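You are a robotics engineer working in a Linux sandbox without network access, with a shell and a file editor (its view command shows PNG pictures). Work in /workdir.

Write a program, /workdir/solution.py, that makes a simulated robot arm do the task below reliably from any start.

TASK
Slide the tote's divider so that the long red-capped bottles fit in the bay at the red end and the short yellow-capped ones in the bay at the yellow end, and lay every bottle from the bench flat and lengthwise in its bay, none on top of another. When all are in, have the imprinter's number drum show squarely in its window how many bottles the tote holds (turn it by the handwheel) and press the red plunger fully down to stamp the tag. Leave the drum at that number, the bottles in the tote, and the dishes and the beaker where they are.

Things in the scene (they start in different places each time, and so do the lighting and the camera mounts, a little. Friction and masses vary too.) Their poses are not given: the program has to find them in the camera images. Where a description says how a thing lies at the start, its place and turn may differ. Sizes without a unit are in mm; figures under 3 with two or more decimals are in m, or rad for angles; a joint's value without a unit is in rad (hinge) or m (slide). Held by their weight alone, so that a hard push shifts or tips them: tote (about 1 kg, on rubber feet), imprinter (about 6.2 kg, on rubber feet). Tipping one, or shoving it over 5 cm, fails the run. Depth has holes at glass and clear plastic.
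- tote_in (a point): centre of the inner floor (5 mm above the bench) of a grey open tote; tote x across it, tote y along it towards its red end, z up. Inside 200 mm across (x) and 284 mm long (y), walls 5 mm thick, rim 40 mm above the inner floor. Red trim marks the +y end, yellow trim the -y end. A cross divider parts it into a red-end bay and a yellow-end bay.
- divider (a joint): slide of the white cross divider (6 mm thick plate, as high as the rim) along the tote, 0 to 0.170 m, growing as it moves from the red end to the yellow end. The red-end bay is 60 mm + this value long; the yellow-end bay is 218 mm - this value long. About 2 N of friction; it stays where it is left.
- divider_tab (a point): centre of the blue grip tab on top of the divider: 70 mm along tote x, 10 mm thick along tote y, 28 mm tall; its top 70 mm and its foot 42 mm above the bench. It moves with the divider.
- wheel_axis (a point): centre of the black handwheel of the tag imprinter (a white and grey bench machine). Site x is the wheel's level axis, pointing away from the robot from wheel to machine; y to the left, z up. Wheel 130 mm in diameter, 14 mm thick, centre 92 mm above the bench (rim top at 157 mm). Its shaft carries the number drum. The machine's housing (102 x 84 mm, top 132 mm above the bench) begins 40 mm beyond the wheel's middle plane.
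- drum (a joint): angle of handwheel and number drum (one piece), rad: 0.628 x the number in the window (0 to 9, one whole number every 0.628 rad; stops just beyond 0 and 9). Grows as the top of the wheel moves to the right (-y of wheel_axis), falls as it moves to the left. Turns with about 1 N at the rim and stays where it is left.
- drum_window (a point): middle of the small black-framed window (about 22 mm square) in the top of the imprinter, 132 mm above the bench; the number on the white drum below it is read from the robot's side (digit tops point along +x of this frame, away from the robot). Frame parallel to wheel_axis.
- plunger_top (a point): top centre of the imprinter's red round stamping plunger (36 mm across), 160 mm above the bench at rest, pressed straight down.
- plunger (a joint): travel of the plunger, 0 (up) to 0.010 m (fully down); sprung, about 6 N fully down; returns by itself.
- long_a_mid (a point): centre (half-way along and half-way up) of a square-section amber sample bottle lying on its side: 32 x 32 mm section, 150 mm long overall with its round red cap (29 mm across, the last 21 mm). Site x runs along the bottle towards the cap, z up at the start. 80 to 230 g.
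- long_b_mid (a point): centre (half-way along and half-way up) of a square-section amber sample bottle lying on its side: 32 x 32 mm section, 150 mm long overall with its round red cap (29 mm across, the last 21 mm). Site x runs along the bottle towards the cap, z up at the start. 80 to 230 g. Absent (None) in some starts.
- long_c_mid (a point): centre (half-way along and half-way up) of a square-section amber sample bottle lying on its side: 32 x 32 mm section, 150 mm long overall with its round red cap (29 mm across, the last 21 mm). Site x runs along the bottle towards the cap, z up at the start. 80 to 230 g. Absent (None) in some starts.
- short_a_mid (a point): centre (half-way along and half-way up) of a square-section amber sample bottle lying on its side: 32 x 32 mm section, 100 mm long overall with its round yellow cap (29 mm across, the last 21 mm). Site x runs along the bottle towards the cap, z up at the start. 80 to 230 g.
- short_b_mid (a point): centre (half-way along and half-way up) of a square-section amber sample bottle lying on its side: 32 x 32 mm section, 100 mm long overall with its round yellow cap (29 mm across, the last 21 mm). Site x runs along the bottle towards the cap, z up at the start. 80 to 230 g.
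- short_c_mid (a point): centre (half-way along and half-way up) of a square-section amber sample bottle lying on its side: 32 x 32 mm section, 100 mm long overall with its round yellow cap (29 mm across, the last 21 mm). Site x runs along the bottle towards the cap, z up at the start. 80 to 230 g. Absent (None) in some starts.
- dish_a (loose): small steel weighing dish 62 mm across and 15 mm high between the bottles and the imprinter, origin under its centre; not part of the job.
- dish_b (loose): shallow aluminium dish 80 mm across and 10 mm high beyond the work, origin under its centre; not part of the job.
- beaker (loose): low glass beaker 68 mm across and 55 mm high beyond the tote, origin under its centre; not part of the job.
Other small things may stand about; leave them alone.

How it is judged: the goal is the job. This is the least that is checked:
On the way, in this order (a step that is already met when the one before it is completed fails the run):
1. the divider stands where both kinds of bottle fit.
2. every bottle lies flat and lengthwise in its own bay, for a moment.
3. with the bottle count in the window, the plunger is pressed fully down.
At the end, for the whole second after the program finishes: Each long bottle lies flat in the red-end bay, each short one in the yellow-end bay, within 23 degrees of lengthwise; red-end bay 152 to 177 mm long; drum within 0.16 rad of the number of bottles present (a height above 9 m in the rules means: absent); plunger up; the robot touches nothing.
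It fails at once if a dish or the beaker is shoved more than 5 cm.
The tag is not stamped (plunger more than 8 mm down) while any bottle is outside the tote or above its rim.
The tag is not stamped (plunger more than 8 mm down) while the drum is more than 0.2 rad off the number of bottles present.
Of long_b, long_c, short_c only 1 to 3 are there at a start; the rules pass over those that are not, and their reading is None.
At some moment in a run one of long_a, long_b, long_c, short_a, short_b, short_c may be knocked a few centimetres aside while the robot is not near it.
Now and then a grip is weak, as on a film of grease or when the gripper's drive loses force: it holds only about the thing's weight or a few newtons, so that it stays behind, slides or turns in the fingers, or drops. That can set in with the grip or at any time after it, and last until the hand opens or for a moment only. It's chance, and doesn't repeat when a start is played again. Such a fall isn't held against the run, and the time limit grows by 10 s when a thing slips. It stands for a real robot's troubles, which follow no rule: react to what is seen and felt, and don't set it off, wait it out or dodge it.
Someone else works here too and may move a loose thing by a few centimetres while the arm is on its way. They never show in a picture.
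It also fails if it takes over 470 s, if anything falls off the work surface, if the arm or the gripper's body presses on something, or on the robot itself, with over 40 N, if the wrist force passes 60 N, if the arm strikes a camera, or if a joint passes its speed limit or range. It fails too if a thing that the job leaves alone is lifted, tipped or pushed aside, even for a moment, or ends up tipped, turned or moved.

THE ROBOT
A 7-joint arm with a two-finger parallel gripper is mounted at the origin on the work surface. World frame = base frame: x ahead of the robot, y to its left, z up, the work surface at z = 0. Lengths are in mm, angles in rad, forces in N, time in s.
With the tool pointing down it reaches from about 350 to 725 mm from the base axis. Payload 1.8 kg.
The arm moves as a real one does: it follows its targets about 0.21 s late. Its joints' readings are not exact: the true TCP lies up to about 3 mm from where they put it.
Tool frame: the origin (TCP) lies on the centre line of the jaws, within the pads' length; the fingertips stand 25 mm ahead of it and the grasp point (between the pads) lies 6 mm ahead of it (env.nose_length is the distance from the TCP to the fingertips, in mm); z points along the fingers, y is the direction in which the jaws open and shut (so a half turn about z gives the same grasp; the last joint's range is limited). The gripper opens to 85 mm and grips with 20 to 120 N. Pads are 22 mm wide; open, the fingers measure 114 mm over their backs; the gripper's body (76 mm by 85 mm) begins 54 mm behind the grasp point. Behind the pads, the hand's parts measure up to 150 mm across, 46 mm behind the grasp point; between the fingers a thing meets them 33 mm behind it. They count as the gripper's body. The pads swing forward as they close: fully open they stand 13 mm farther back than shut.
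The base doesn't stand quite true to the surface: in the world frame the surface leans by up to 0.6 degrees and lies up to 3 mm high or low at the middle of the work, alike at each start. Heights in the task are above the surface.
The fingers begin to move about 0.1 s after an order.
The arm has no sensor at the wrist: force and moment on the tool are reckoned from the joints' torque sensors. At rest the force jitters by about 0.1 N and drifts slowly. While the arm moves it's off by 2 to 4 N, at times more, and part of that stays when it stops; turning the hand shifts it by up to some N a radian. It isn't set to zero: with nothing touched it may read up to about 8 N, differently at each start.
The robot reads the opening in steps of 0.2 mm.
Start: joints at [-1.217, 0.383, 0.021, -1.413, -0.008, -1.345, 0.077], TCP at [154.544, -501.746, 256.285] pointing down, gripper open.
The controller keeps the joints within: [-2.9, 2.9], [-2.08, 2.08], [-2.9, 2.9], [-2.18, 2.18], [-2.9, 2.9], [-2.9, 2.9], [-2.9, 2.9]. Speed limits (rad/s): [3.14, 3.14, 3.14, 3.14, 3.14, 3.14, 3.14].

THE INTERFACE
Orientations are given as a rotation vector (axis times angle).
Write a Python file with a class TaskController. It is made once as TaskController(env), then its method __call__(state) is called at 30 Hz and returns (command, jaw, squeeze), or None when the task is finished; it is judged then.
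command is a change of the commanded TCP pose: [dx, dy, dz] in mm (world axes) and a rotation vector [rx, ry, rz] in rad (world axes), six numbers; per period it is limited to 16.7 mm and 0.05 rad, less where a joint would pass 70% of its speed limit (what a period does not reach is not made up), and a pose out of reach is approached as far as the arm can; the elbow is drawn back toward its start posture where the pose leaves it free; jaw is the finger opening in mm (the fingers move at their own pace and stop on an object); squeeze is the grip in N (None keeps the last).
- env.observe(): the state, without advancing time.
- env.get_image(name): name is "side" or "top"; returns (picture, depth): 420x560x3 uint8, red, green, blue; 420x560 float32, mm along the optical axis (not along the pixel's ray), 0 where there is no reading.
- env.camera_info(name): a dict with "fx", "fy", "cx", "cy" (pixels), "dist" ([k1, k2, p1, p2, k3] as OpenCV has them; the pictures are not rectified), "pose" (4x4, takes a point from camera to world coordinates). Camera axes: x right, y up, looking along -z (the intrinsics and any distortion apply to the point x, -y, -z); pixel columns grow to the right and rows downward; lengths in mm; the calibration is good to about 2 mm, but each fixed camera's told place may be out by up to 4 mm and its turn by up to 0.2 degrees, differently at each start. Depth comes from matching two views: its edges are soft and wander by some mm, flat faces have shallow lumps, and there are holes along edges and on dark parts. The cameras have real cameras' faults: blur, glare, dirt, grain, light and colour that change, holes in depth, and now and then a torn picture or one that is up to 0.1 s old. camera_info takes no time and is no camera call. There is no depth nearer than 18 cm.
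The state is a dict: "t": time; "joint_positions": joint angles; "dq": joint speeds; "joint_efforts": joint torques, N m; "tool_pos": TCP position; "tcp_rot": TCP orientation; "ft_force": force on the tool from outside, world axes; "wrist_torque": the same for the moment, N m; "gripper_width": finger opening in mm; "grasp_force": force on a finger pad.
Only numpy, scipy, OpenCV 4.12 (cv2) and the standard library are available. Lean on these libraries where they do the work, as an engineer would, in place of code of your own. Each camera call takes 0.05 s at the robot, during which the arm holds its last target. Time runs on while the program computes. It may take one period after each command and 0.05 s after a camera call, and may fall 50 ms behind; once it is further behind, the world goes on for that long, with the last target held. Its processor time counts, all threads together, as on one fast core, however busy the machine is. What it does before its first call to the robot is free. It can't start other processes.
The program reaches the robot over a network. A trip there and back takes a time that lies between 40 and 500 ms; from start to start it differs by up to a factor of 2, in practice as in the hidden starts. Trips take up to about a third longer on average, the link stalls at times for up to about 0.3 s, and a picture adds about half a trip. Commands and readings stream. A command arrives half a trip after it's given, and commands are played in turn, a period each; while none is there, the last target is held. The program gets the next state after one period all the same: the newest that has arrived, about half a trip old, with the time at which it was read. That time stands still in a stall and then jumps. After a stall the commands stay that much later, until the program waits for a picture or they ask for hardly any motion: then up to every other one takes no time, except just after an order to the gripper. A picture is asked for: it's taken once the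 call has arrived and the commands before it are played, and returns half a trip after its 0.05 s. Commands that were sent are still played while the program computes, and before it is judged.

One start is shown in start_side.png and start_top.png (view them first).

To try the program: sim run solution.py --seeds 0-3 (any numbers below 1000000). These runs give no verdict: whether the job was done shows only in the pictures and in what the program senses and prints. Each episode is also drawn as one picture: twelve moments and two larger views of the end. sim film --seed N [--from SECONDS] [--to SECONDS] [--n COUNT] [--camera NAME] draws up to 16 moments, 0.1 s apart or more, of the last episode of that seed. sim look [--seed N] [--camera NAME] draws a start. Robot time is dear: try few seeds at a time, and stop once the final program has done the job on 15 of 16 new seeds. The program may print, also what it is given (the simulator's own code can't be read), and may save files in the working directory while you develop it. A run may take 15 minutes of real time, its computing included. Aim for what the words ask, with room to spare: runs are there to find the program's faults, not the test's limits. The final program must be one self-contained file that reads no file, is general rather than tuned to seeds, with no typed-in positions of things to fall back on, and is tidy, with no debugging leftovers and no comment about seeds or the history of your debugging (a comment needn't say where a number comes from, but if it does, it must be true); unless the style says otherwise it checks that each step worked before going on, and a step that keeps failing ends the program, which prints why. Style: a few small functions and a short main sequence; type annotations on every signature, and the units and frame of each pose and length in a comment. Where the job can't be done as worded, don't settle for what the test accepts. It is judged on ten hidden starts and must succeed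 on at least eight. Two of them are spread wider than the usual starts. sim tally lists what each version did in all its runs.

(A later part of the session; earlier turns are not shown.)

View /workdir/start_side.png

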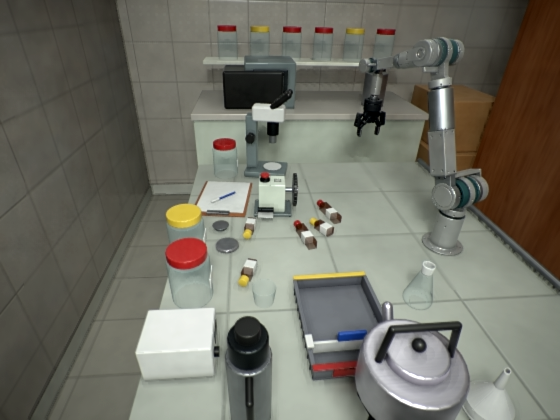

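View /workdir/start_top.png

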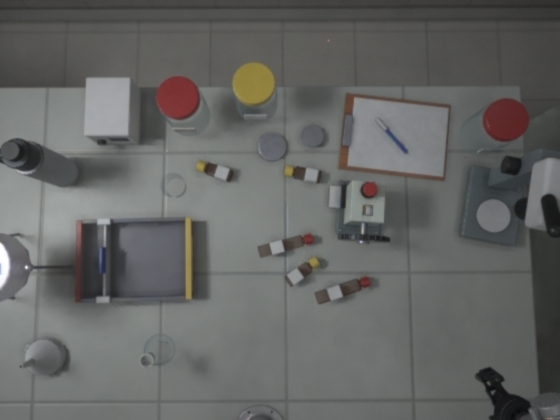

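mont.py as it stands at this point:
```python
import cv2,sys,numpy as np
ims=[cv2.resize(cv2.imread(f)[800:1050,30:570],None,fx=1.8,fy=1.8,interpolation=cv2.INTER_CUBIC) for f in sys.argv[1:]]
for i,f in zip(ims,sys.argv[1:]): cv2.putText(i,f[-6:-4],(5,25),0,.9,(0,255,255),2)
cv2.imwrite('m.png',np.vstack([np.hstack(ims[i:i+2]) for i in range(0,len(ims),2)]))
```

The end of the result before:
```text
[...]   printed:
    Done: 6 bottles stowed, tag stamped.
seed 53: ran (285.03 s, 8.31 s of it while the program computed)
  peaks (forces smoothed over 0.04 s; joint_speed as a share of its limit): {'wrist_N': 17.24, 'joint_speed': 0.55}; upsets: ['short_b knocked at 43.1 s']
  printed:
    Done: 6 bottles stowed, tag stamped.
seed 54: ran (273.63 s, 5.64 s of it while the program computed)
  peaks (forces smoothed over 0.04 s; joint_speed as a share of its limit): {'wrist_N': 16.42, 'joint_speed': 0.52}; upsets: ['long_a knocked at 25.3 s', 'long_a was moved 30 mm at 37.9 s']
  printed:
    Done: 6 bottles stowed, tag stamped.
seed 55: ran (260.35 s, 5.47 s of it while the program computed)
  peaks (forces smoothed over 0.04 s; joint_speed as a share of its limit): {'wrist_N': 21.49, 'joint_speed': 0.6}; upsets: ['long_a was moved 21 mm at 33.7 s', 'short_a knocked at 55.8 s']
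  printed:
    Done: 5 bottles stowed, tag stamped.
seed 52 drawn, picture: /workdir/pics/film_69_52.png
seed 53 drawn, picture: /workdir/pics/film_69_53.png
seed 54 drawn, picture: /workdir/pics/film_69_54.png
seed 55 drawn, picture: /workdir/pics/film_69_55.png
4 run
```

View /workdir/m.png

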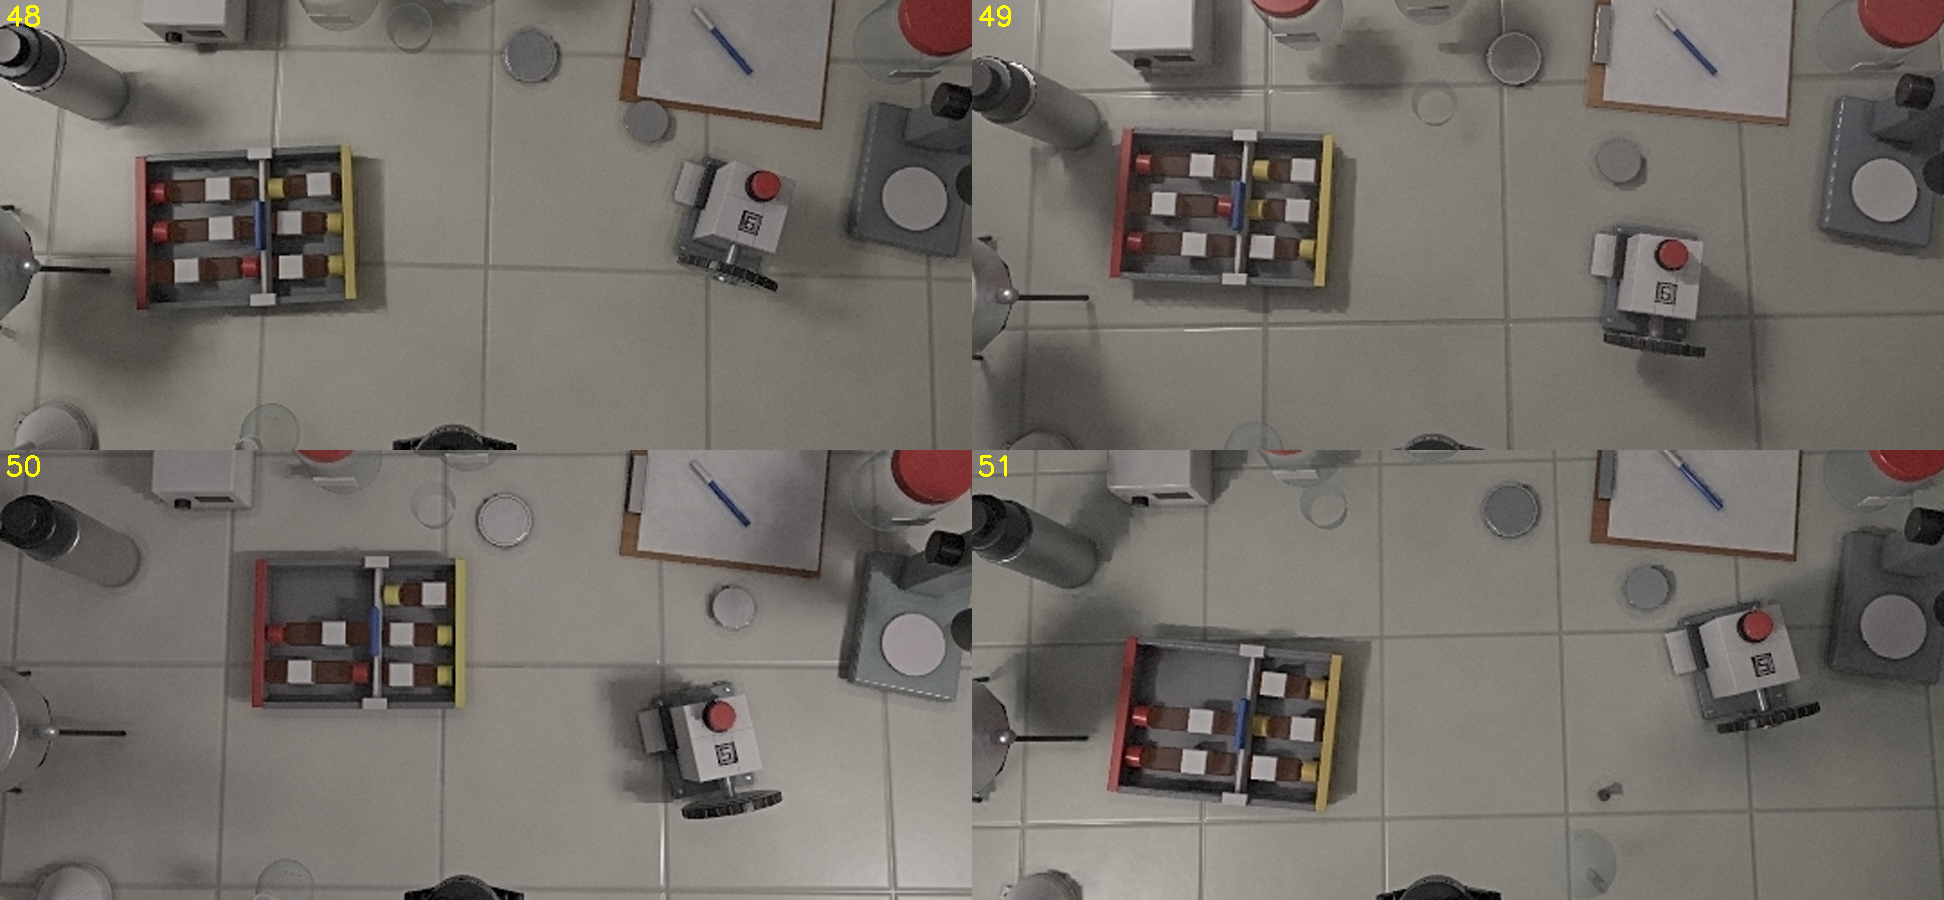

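```bash
cd /workdir && python mont.py pics/film_69_5[2-5].png && cp m.png m1.png; sim run solution.py --seeds 56-59 2>&1 | tee r56.txt; python mont.py pics/film_*_5[6-9].png; sim tally | tail -5
```

View /workdir/m1.png

View /workdir/m.png

```text
seed 56: ran (267.84 s, 5.73 s of it while the program computed)
  peaks (forces smoothed over 0.04 s; joint_speed as a share of its limit): {'wrist_N': 12.9, 'joint_speed': 0.57}
  printed:
    Done: 6 bottles stowed, tag stamped.
seed 57: ran (221.2 s, 6.0 s of it while the program computed)
  peaks (forces smoothed over 0.04 s; joint_speed as a share of its limit): {'wrist_N': 21.01, 'joint_speed': 0.61}; upsets: ['long_a knocked at 50.6 s']
  printed:
    Done: 5 bottles stowed, tag stamped.
seed 58: ran (272.39 s, 7.95 s of it while the program computed)
  peaks (forces smoothed over 0.04 s; joint_speed as a share of its limit): {'wrist_N': 24.06, 'joint_speed': 0.49}; upsets: ['long_a was moved 17 mm at 46.8 s']
  printed:
    Done: 4 bottles stowed, tag stamped.
seed 59: ran (268.95 s, 6.12 s of it while the program computed)
  peaks (forces smoothed over 0.04 s; joint_speed as a share of its limit): {'wrist_N': 18.53, 'joint_speed': 0.61}; upsets: ['short_a knocked at 31.1 s', 'long_a was moved 15 mm at 33.4 s']
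  printed:
    Done: 5 bottles stowed, tag stamped.
seed 56 drawn, picture: /workdir/pics/film_73_56.png
seed 57 drawn, picture: /workdir/pics/film_73_57.png
seed 58 drawn, picture: /workdir/pics/film_73_58.png
seed 59 drawn, picture: /workdir/pics/film_73_59.png
4 run
version 15, f3.py: 1 runs, on seeds 4; peak wrist force 13 N, highest fall 55 mm, largest shift of a thing to be left alone 0 mm
version 16, dev.py: 1 runs, on seeds 10; peak wrist force 23 N, highest fall 1 mm, largest shift of a thing to be left alone 0 mm
version 17, dev.py: 4 runs, on seeds 40-43; peak wrist force 24 N, highest fall 0 mm, largest shift of a thing to be left alone 0 mm
version 18, dev.py: 8 runs, on seeds 44-51; peak wrist force 24 N, highest fall 0 mm, largest shift of a thing to be left alone 3 mm
version 19, solution.py as it stands: 8 runs, on seeds 52-59; peak wrist force 24 N, highest fall 0 mm, largest shift of a thing to be left alone 0 mm
```

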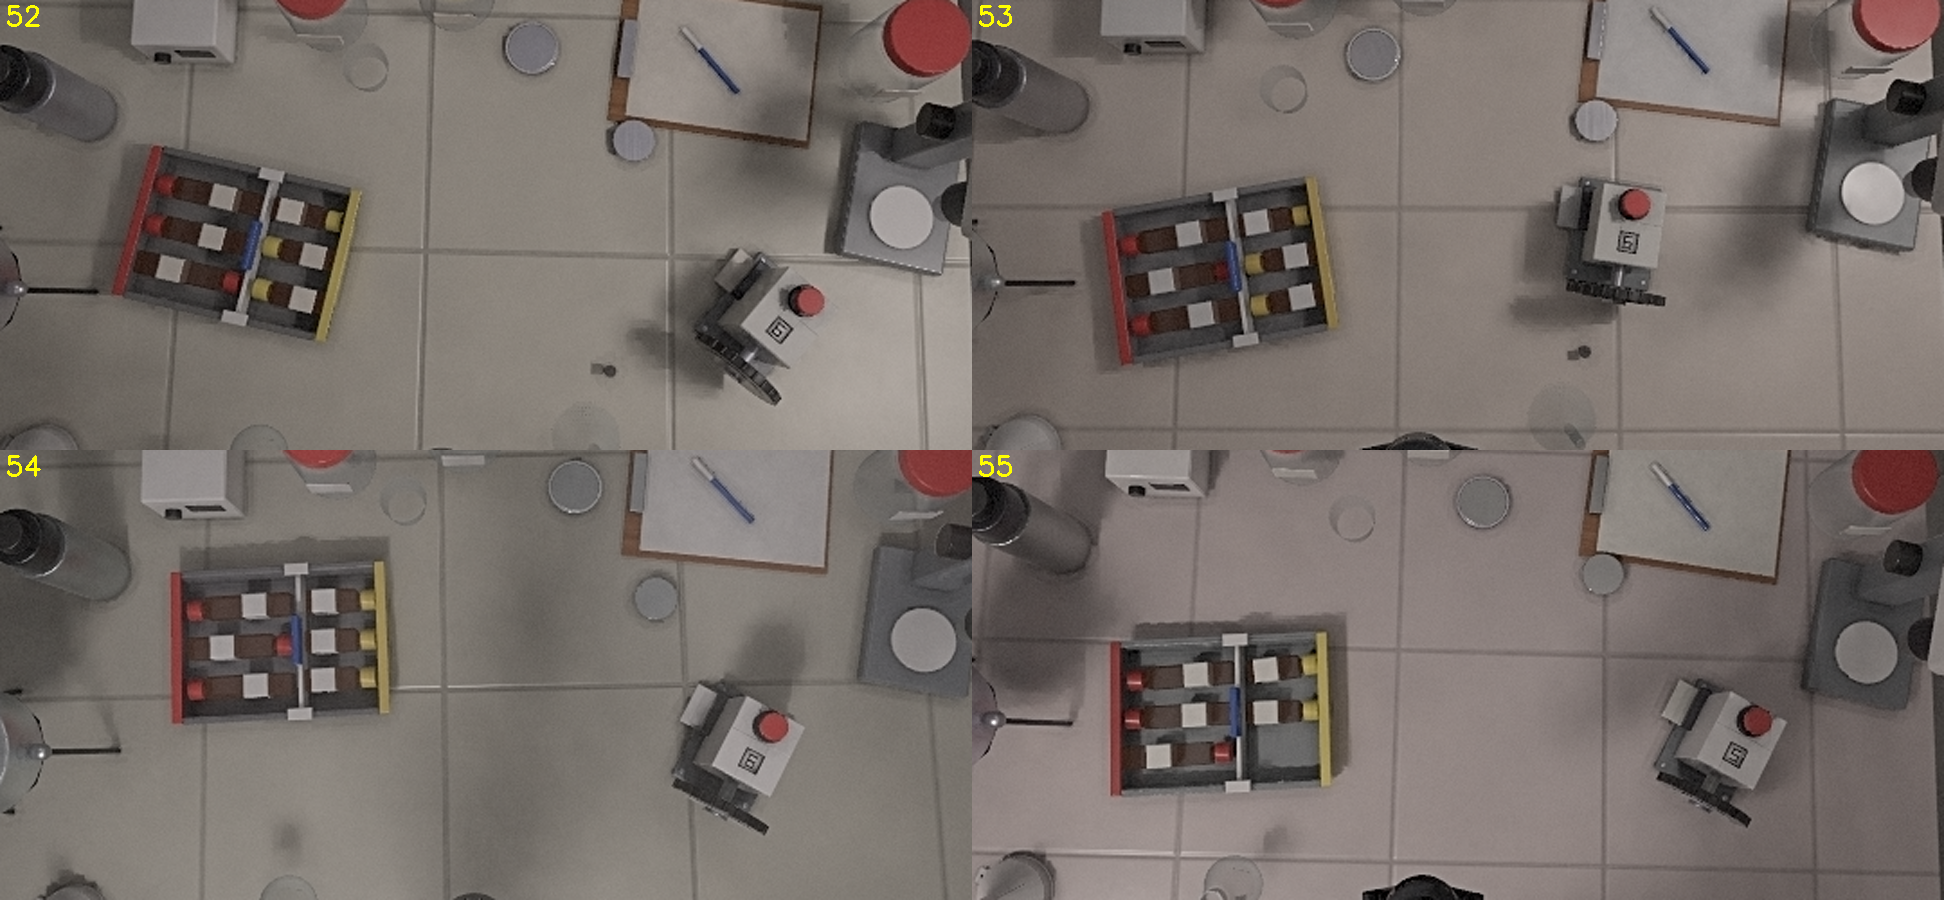

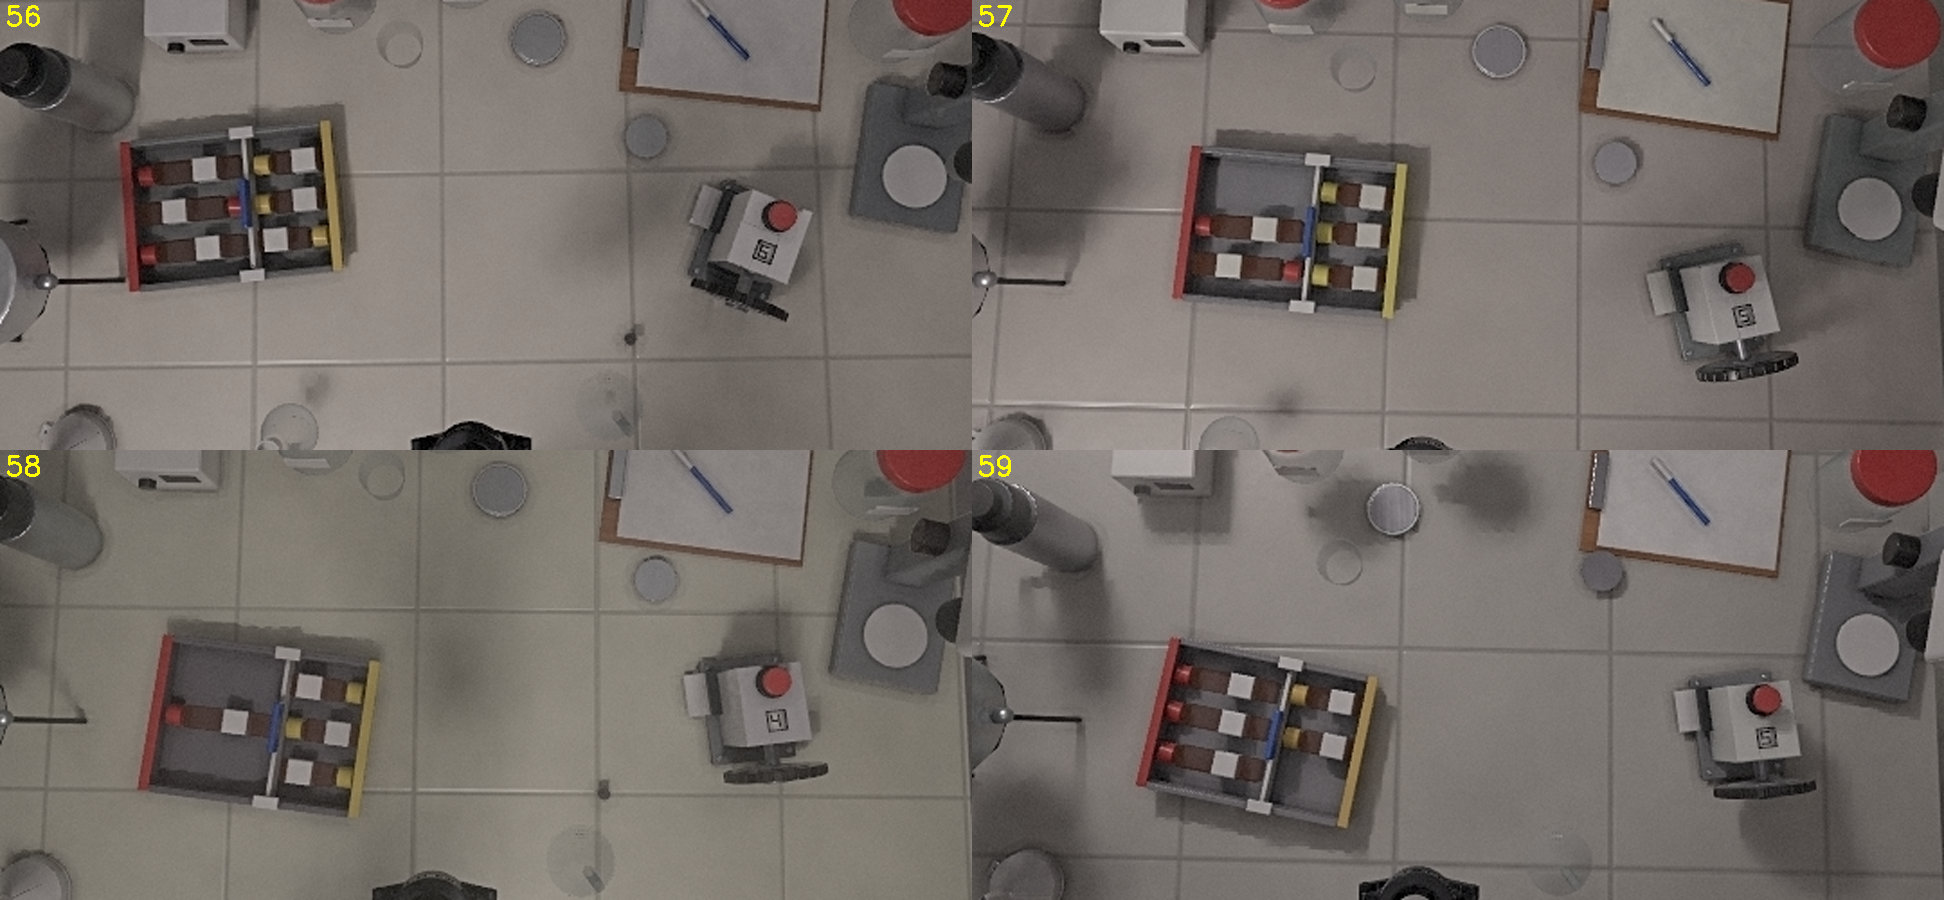

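```bash
cd /workdir && grep -i "shift\|alone" r4*.txt | head; for s in 44 45 46 47 48 49 50 51; do sim film --seed $s --n 2 --camera top 2>&1 | tail -1; done; python - <<'E'
import cv2,glob,numpy as np
P={44:(793,232),45:(1770,306),46:(726,657),47:(1719,752),48:(749,222),49:(1665,293),50:(726,754),51:(1763,665),52:(779,330),53:(1627,243),54:(751,761),55:(1737,754),56:(764,251),57:(1744,315),58:(776,720),59:(1767,737)}
T=[]
for s,(x,y) in P.items():
    f=[f for f in glob.glob(f'pics/film_*_{s}.png') if int(f.split('_')[1]) in (61,65,69,73)][0]
    x=int(x%972/1.8+30); y=int(y%450/1.8+800)
    c=cv2.resize(cv2.imread(f)[y-12:y+13,x-12:x+13],None,fx=10,fy=10,interpolation=cv2.INTER_CUBIC); c=cv2.normalize(c,None,0,255,cv2.NORM_MINMAX)
    cv2.putText(c,str(s),(3,20),0,.7,(0,0,255),2); T.append(c)
cv2.imwrite('m.png',np.vstack([np.hstack(T[i:i+4]) for i in range(0,16,4)]))
E
```

View /workdir/m.png

```text
picture: /workdir/pics/part_1_44.png
picture: /workdir/pics/part_2_45.png
picture: /workdir/pics/part_3_46.png
picture: /workdir/pics/part_4_47.png
picture: /workdir/pics/part_5_48.png
picture: /workdir/pics/part_6_49.png
picture: /workdir/pics/part_7_50.png
picture: /workdir/pics/part_8_51.png
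```

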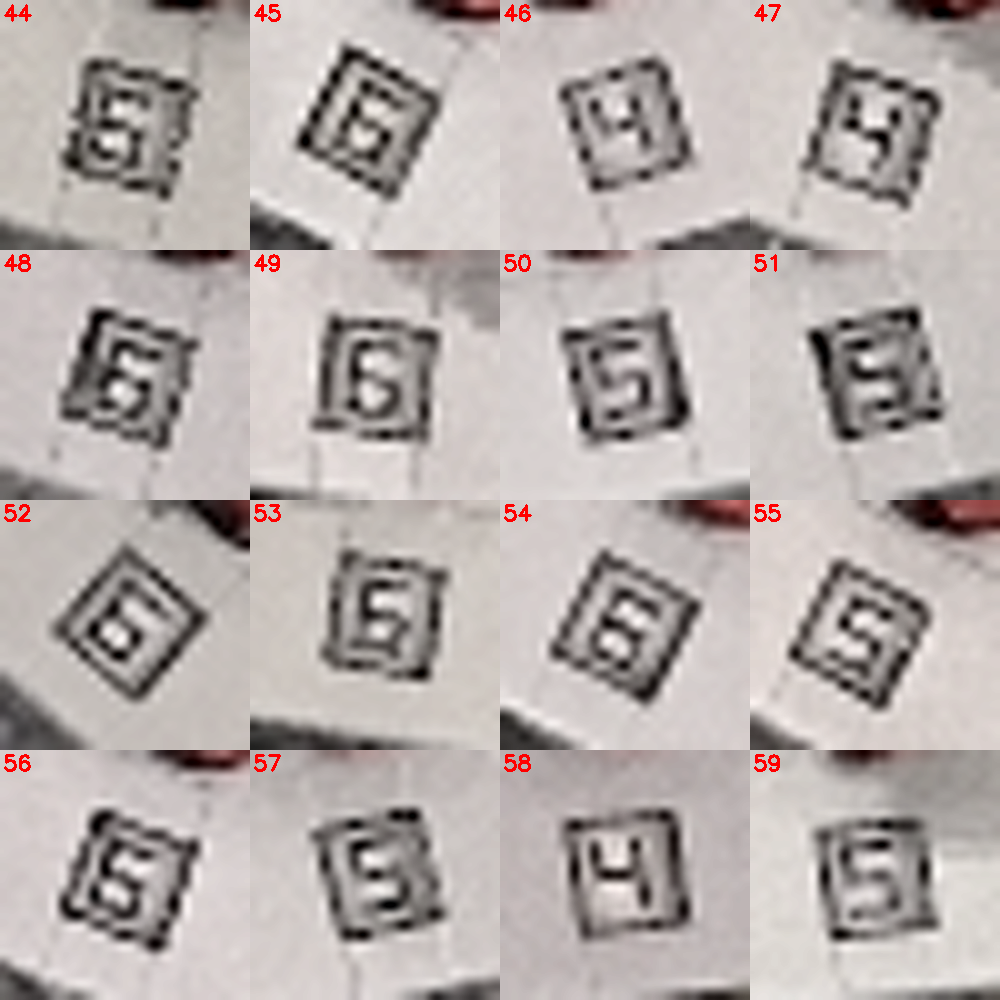

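```bash
cd /workdir && python - <<'E'
import cv2,glob,numpy as np
T=[]
for f in sorted(glob.glob('pics/part_[1-8]_[45]?.png'),key=lambda f:f[-6:]):
    im=cv2.imread(f); print(f,im.shape); w=im.shape[1]//2
    a,b=[cv2.cvtColor(x,cv2.COLOR_BGR2GRAY) for x in (im[:,:w],im[:,w:2*w])]
    T.append(np.dstack([a,b,b]))
cv2.imwrite('m.png',np.vstack([np.hstack(T[i:i+3]+[0*T[0]]*(3-len(T[i:i+3]))) for i in range(0,len(T),3)]))
E
```

View /workdir/m.png

```text
pics/part_1_44.png (450, 1200, 3)
pics/part_2_45.png (450, 1200, 3)
pics/part_3_46.png (450, 1200, 3)
pics/part_4_47.png (450, 1200, 3)
pics/part_5_48.png (450, 1200, 3)
pics/part_6_49.png (450, 1200, 3)
pics/part_7_50.png (450, 1200, 3)
pics/part_8_51.png (450, 1200, 3)
```

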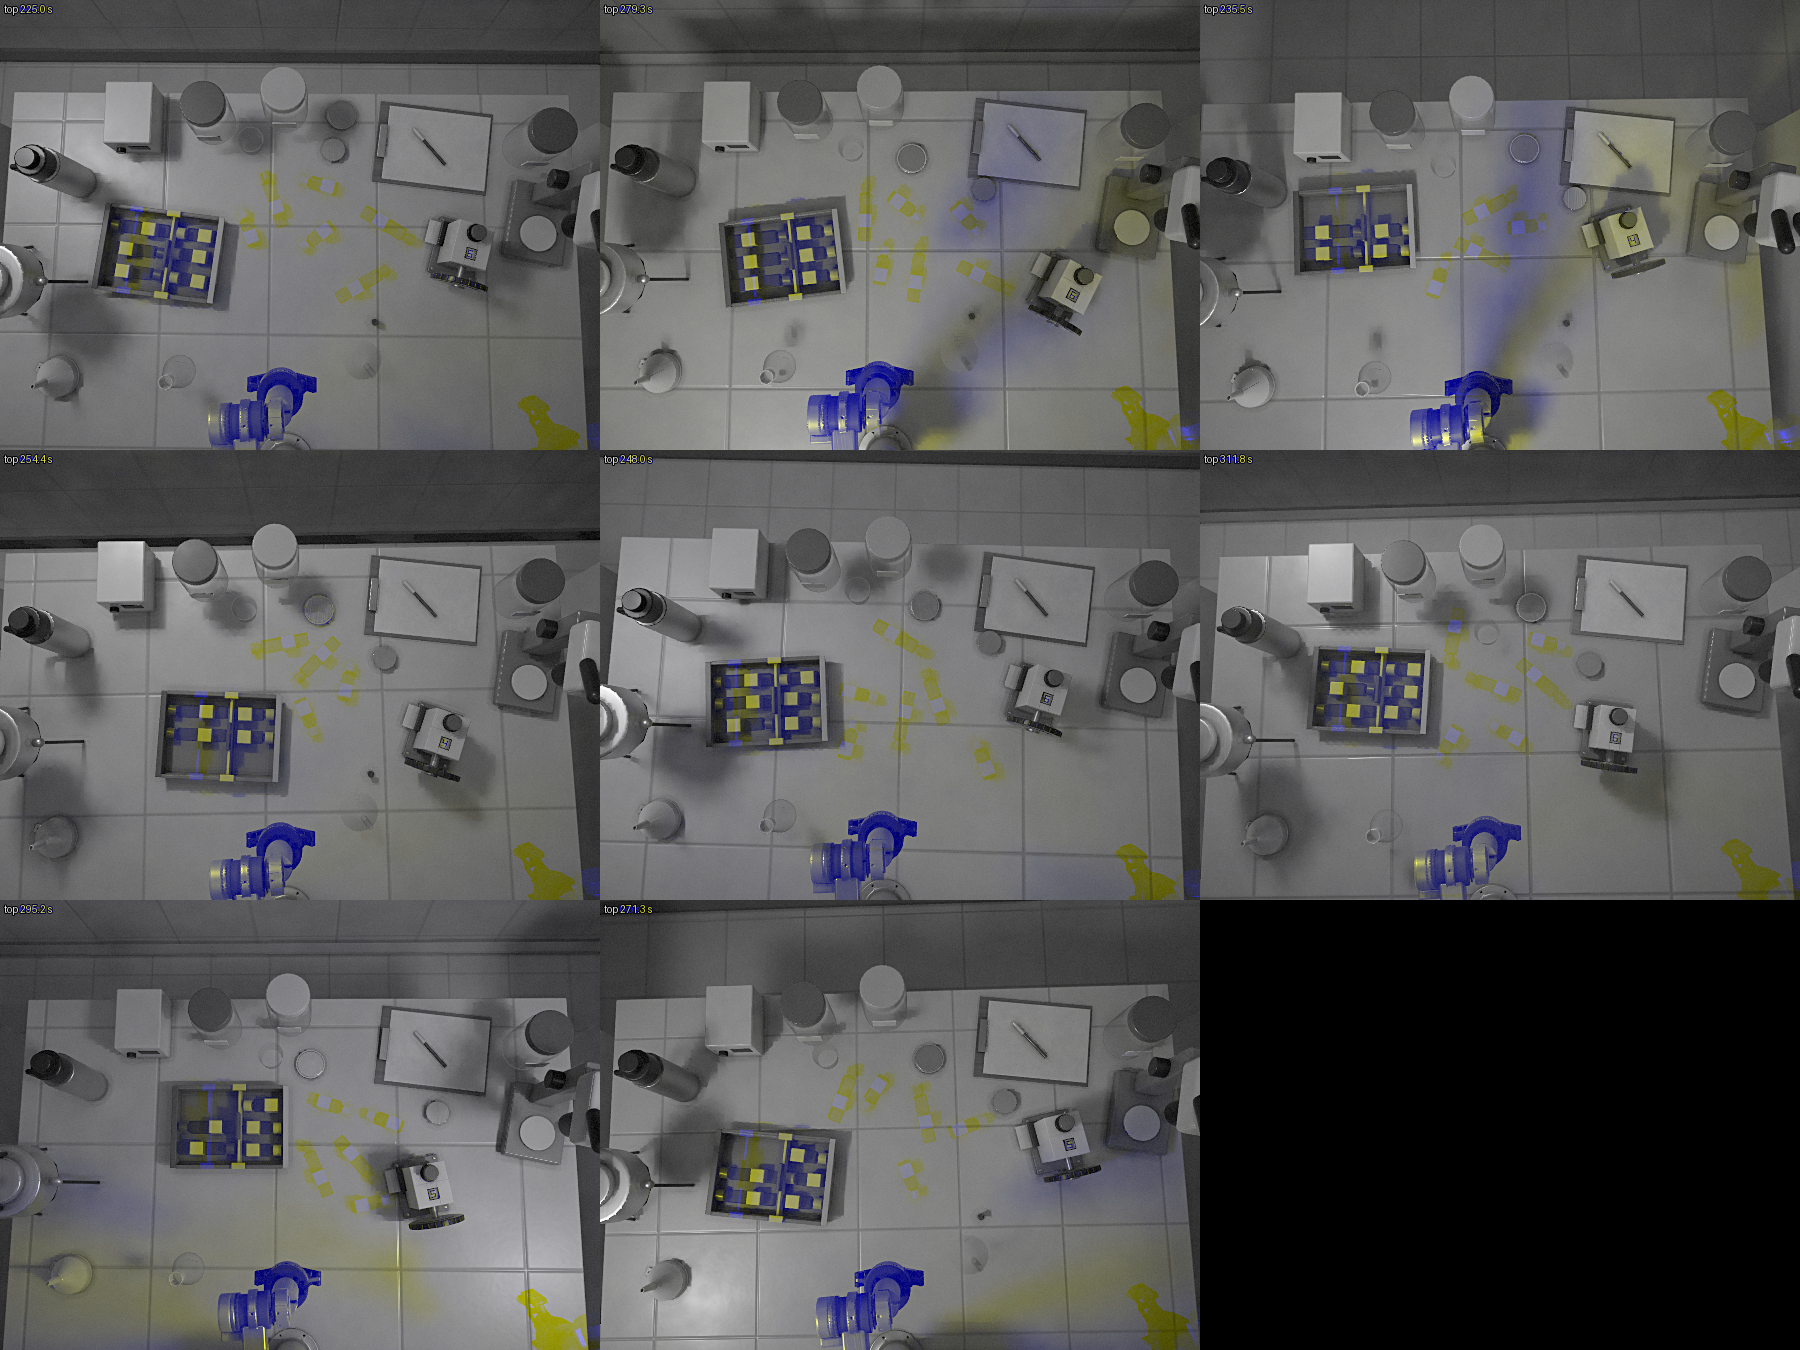

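```bash
cd /workdir && python - <<'E'
import cv2,glob,numpy as np
T=[]
for f in sorted(glob.glob('pics/part_[1-8]_[45]?.png'),key=lambda f:f[-6:]):
    im=cv2.imread(f).astype(np.float32).mean(2); a,b=im[:,:600],im[:,600:]
    hp=lambda x: cv2.GaussianBlur(x,(0,0),.7)-cv2.GaussianBlur(x,(0,0),3)
    d=(128+10*(hp(a)-hp(b))).clip(0,255)[110:250,220:430]
    d=cv2.resize(d,None,fx=3,fy=3,interpolation=cv2.INTER_CUBIC).clip(0,255).astype(np.uint8); cv2.putText(d,f[-6:-4],(3,20),0,.7,255,2); T.append(d)
a=cv2.imread('pics/part_6_49.png')[110:250,220:430]; T.append(cv2.resize(a,None,fx=3,fy=3,interpolation=cv2.INTER_CUBIC).mean(2).astype(np.uint8))
cv2.imwrite('m.png',np.vstack([np.hstack(T[i:i+3]) for i in range(0,9,3)]))
E
grep -A45 "id 565_310" r48.txt | cut -c1-240
```

View /workdir/m.png

```text
    id 565_310
       7.7    SYNC [265.   0. 330.   0.   0.] 4.561721661505774
      19.2    creep True dF [-3.07  0.45  7.55] z 29.0 lag 3.4
      19.2 touch [ 0.    0.   -4.05]
      35.7 look [565.92 310.2   -0.06] -25.5 [ 0.   0.  -4.1] r(23,-378,-0.33|32,-0.02) r(154,-268,1.43|31,0.01) y(-129,-124,1.09|32,0.01) y(143,-369,-0.21|31,-0.01) r(42,-501,-0.69|29,0.04) y(-98,-276,-0.46|31,-0.01)
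      48.0 pick yellow [ 681.8  -151.94   -1.84] off -8,0 open 60 room 8.0 True 31.374 34.1
      58.7 place [-58.   -85.25] True 31.374 34.1
      65.7 look [566.12 310.29  -0.07] -25.5 [ 0.   0.6 -4.1] y*(-55,2,0.02|37,0.03) r(25,-378,-0.32|32,-0.02) y(-128,-125,1.09|32,-0.01) r(49,-476,-0.68|32,-0.00) r(155,-268,1.44|31,0.00) y(-96,-277,-0.48|31,-0.03)
      77.5 pick red [570.08  -8.77   1.19] off -8,0 open 60 room 8.0 True 31.374 32.6
      87.2 place [-58.    59.75] True 31.374 32.5
      94.4 look [565.84 310.22  -0.06] -25.5 [-1.9  0.7 -4.1] y*(-55,2,-0.01|36,0.00) r*(-55,3,-0.01|36,0.05) y(-129,-125,1.09|33,-0.04) r(155,-268,1.44|30,0.00) r(49,-476,-0.68|31,0.00) y(-96,-277,-0.46|30,-0.01)
     106.4 pick yellow [446.72 -44.79   1.05] off -8,0 open 60 room 8.0 True 31.374 33.5
     116.0 place [  0.   -85.25] True 31.374 33.5
     123.2 look [565.87 310.22  -0.06] -25.25 [-3.8  0.8 -4.1] y*(-56,2,-0.01|36,0.02) r*(-56,3,-0.01|35,0.01) y*(-1,1,0.03|37,0.01) r(48,-477,-0.68|30,-0.00) y(-129,-125,1.09|33,-0.03) r(154,-268,1.44|30,-0.01)
     135.4 pick red [ 587.73 -108.8    -2.32] off -8,0 open 60 room 8.0 True 31.374 33.9
     146.1 place [ 0.   59.88] True 31.185000000000002 38.2
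     153.4 look [565.97 310.18  -0.06] -26.0 [-3.2  0.8 -4.1] r*(-56,3,-0.00|36,0.02) y*(-56,3,-0.02|35,0.03) y*(-1,2,0.05|37,0.02) r*(1,6,-0.01|34,0.03) y(-129,-124,1.09|33,-0.02) r(154,-268,1.44|30,0.00)
     164.8 pick yellow [424.08 108.81   2.6 ] off -8,0 open 60 room 8.0 False 0.0 0.0
     171.5 look [565.85 310.22  -0.06] -25.75 [-3.7  0.8 -4.1] y*(-56,2,0.00|37,0.01) r*(-55,2,-0.01|37,0.02) y*(-1,2,0.03|37,0.01) r*(1,5,-0.01|36,-0.00) y(-134,-126,1.10|33,-0.01) r(154,-268,1.43|30,-0.01)
     183.0 pick yellow [419.09 107.52   2.61] off -8,0 open 60 room 8.0 True 31.374 33.1
     192.9 place [ 58.   -85.38] True 31.374 33.1
     200.2 look [566.08 310.27  -0.06] -26.0 [-3.7  0.8 -4.1] y*(57,-2,0.02|37,0.00) y*(-56,2,-0.03|36,0.02) y*(-1,2,0.04|37,0.03) r*(1,6,-0.00|36,0.02) r*(-56,3,-0.00|35,0.04) r(154,-267,1.44|30,-0.00)
     212.3 pick red [706.96  92.86   2.94] off -8,0 open 52 room 8.0 True 31.374 32.9
     223.7 place [58.  59.5] True 31.374 32.9
     231.3 look [565.77 310.14  -0.06] -25.75 [-3.1  0.8 -4.1] y*(-55,2,-0.02|37,-0.00) y*(58,-2,0.02|36,0.03) r*(58,1,-0.01|36,-0.01) r*(1,5,-0.01|36,0.02) y*(-1,2,0.03|37,0.00) r*(-55,3,-0.01|35,0.02)
     231.3 read [8.4 6.4 0.4] [0.   0.   1.88] [-1.2  -2.78]
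     242.4    creep False dF [-9.    5.41  3.32] z 165.2 lag 0.6
     243.7 turn [ 361.   -284.6    -0.16] -0.25 -0.25 [ 1.95 -0.07 -4.05]
     249.0 look [566.   310.16  -0.06] -25.75 [ 2.  -0.1 -4.1] r*(58,0,-0.01|36,0.01) y*(57,-2,0.03|37,-0.00) y*(-56,2,-0.01|35,0.04) r*(-55,3,-0.01|36,-0.00) r*(1,6,-0.00|36,0.01) y*(-1,2,0.05|37,-0.01)
     249.0 read [ 7.95  8.95 -0.05] [0.   1.46 3.12] [-0.32 -1.11]
     264.7    creep False dF [  4.77  -9.19 -13.66] z 156.2 lag 1.8
     266.0 turn [ 361.   -284.84   -0.16] -0.6 -0.6 [ 2.17 -1.03 -4.05]
     271.2 look [565.58 310.25  -0.06] -25.75 [ 2.2 -1.  -4.1] y*(58,-2,0.02|37,-0.00) y*(-55,2,-0.02|36,-0.01) r*(59,0,-0.01|36,0.02) r*(1,5,-0.01|36,0.02) r*(-55,3,-0.01|36,0.04) y*(-1,2,0.03|37,0.04)
     271.2 read [ 7.  1. -0.] [0.   5.48 9.66] [-0.57 -0.99]
     287.0    creep False dF [  6.2  -13.93 -17.95] z 155.5 lag 2.5
     288.4 turn [ 360.9  -284.83   -0.16] -0.63 -0.63 [ 2.07 -2.49 -4.05]
     293.8 look [565.6  310.24  -0.06] -25.75 [ 2.1 -2.5 -4.1] y*(58,-2,0.04|36,0.01) r*(59,1,-0.01|35,-0.00) y*(-55,2,0.01|36,0.04) y*(-1,2,0.03|38,0.01) r*(1,5,-0.01|36,0.01) r*(-55,3,-0.01|36,0.03)
     293.8 read [6. 5. 8.] [0.   4.36 4.51] [-0.37 -0.81]
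     304.2    creep True dF [-2.07  0.72 14.82] z 179.2 lag 3.4
     309.8 look [565.66 310.21  -0.07] -25.75 [ 2.1 -2.5 -4.1] y*(-55,2,0.01|35,0.04) r*(58,1,-0.00|36,0.00) y*(58,-1,0.02|35,0.04) r*(1,6,-0.00|35,0.01) y*(-0,2,0.04|38,-0.01) r*(-55,3,-0.01|36,0.03)
     309.8 stamped
    Done: 6 bottles stowed, tag stamped.
seed 50: ran (295.22 s, 7.5 s of it while the program computed)
  peaks (forces smoothed over 0.04 s; joint_speed as a share of its limit): {'wrist_N': 24.18, 'joint_speed': 0.57}
  printed:
       0.0 start [581.22 161.32  -0.01] 55.5 [ 344.46 -352.09    0.2 ] r(-82,-433,-0.84|33,-0.00) y(23,-363,-0.37|32,-0.02) y(-193,-325,0.24|32,-0.02) r(-107,-329,-1.14|32,-0.01) y(62,-224,-0.30|28,0.03)
```

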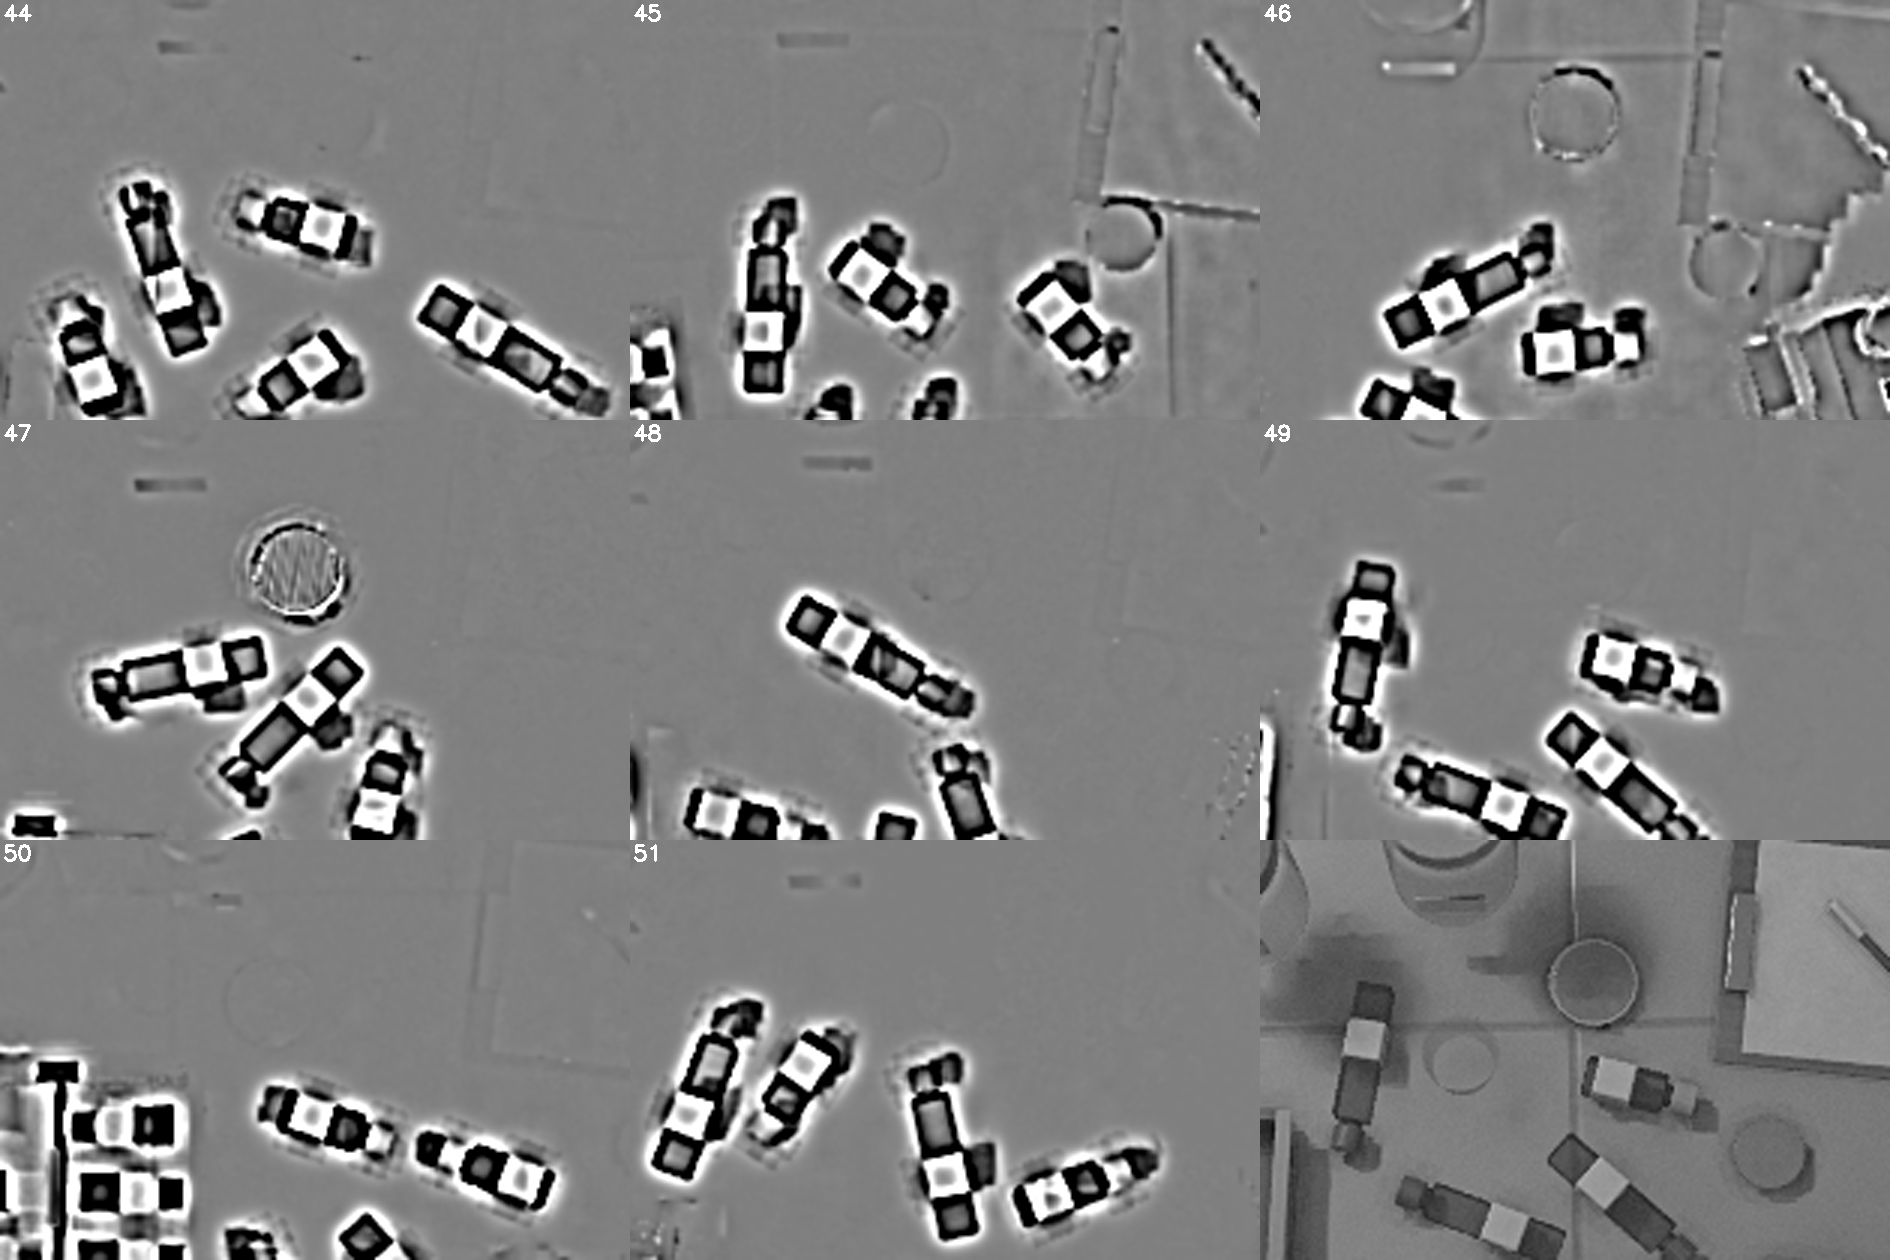

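```bash
cd /workdir && grep -A14 "id 448_165" r44.txt | cut -c1-220; sim film --seed 47 --from 50 --to 86 --n 16 --camera top | tail -1;  sim film --seed 47 --from 55.6 --to 57.1 --n 6 --camera top | tail -1; python - <<'E'
import cv2,glob,numpy as np
for f in sorted(glob.glob('pics/part_*_47.png')): print(f,cv2.imread(f).shape)
E
```

```text
    id 448_165
       7.2    SYNC [265.   0. 330.   0.   0.] 4.548264192994497
      15.4    creep True dF [-3.55 -0.61  7.89] z 31.0 lag 3.4
      15.4 touch [0.   0.   2.79]
      30.0 look [448.36 165.08  -0.05] -22.0 [0.  0.  2.8] r(205,-304,0.82|32,-0.02) r(245,-204,0.21|31,0.01) y(152,-239,1.37|32,0.04) y(56,-139,-1.14|32,0.03)
      43.1 look [447.86 165.08  -0.05] -25.5 [-0.2 -2.9  2.8] r(246,-202,0.22|32,0.02) r(206,-301,0.82|31,0.01) y(153,-237,1.37|32,0.02) y(57,-137,-1.14|31,0.00)
      54.6 pick red [685.36  10.05   1.73] off -8,0 open 60 room 8.0 True 31.374 33.0
      63.6 place [58.   59.75] True 31.374 33.1
      70.3 look [447.87 164.95  -0.06] -25.25 [-0.1 -2.1  2.8] r*(60,1,0.00|39,0.01) r(269,-288,0.58|31,0.01) y(154,-237,1.37|31,0.01) y(58,-137,-1.14|31,0.04)
      82.3 pick red [703.3  -77.62   2.09] off -8,0 open 60 room 8.0 True 31.374 34.2
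      91.3 place [ 0.   59.88] True 31.374 34.1
      97.9 look [448.3  164.83  -0.05] -25.5 [-1.7 -2.   2.8] r*(60,2,0.01|37,0.01) r*(1,2,-0.01|37,0.01) y(151,-237,1.36|33,-0.03) y(56,-137,-1.15|31,0.01)
     108.8 pick yellow [493.01 -59.68  -2.77] off -8,0 open 60 room 8.0 True 31.374 33.5
     118.0 place [ 58.   -85.25] True 31.374 33.4
     124.7 look [448.11 164.96  -0.06] -25.25 [-2.1 -2.   2.8] r*(60,1,0.01|39,-0.00) y*(58,-1,0.05|38,0.03) r*(1,1,-0.01|38,0.01) y(153,-237,1.38|32,0.01)
picture: /workdir/pics/part_9_47.png
picture: /workdir/pics/part_10_47.png
pics/part_10_47.png (600, 1200, 3)
pics/part_4_47.png (450, 1200, 3)
pics/part_9_47.png (900, 1200, 3)
```

```bash
cd /workdir && python - <<'E'
import cv2,numpy as np
im=cv2.imread('pics/part_10_47.png'); T=[im[r*300:(r+1)*300,c*400:(c+1)*400] for r in range(2) for c in range(3)]
T=[cv2.resize(t[70:190,150:290],None,fx=4,fy=4,interpolation=cv2.INTER_CUBIC) for t in T]
cv2.imwrite('m.png',np.vstack([np.hstack(T[:3]),np.hstack(T[3:])]))
E
```

View /workdir/m.png

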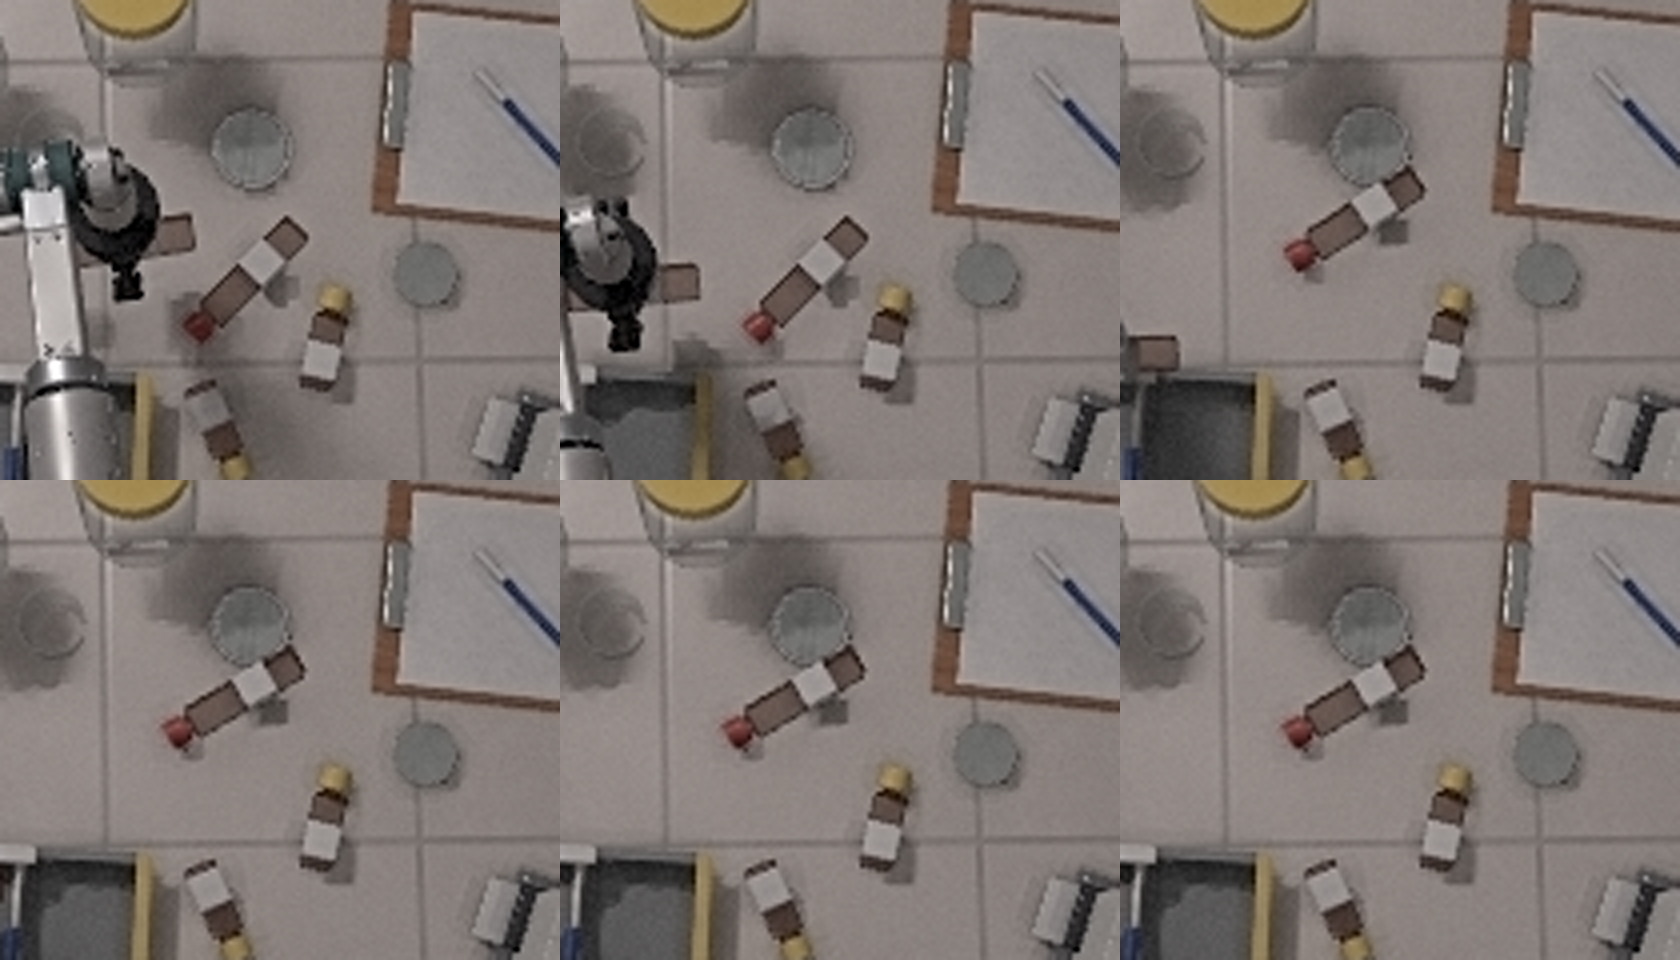

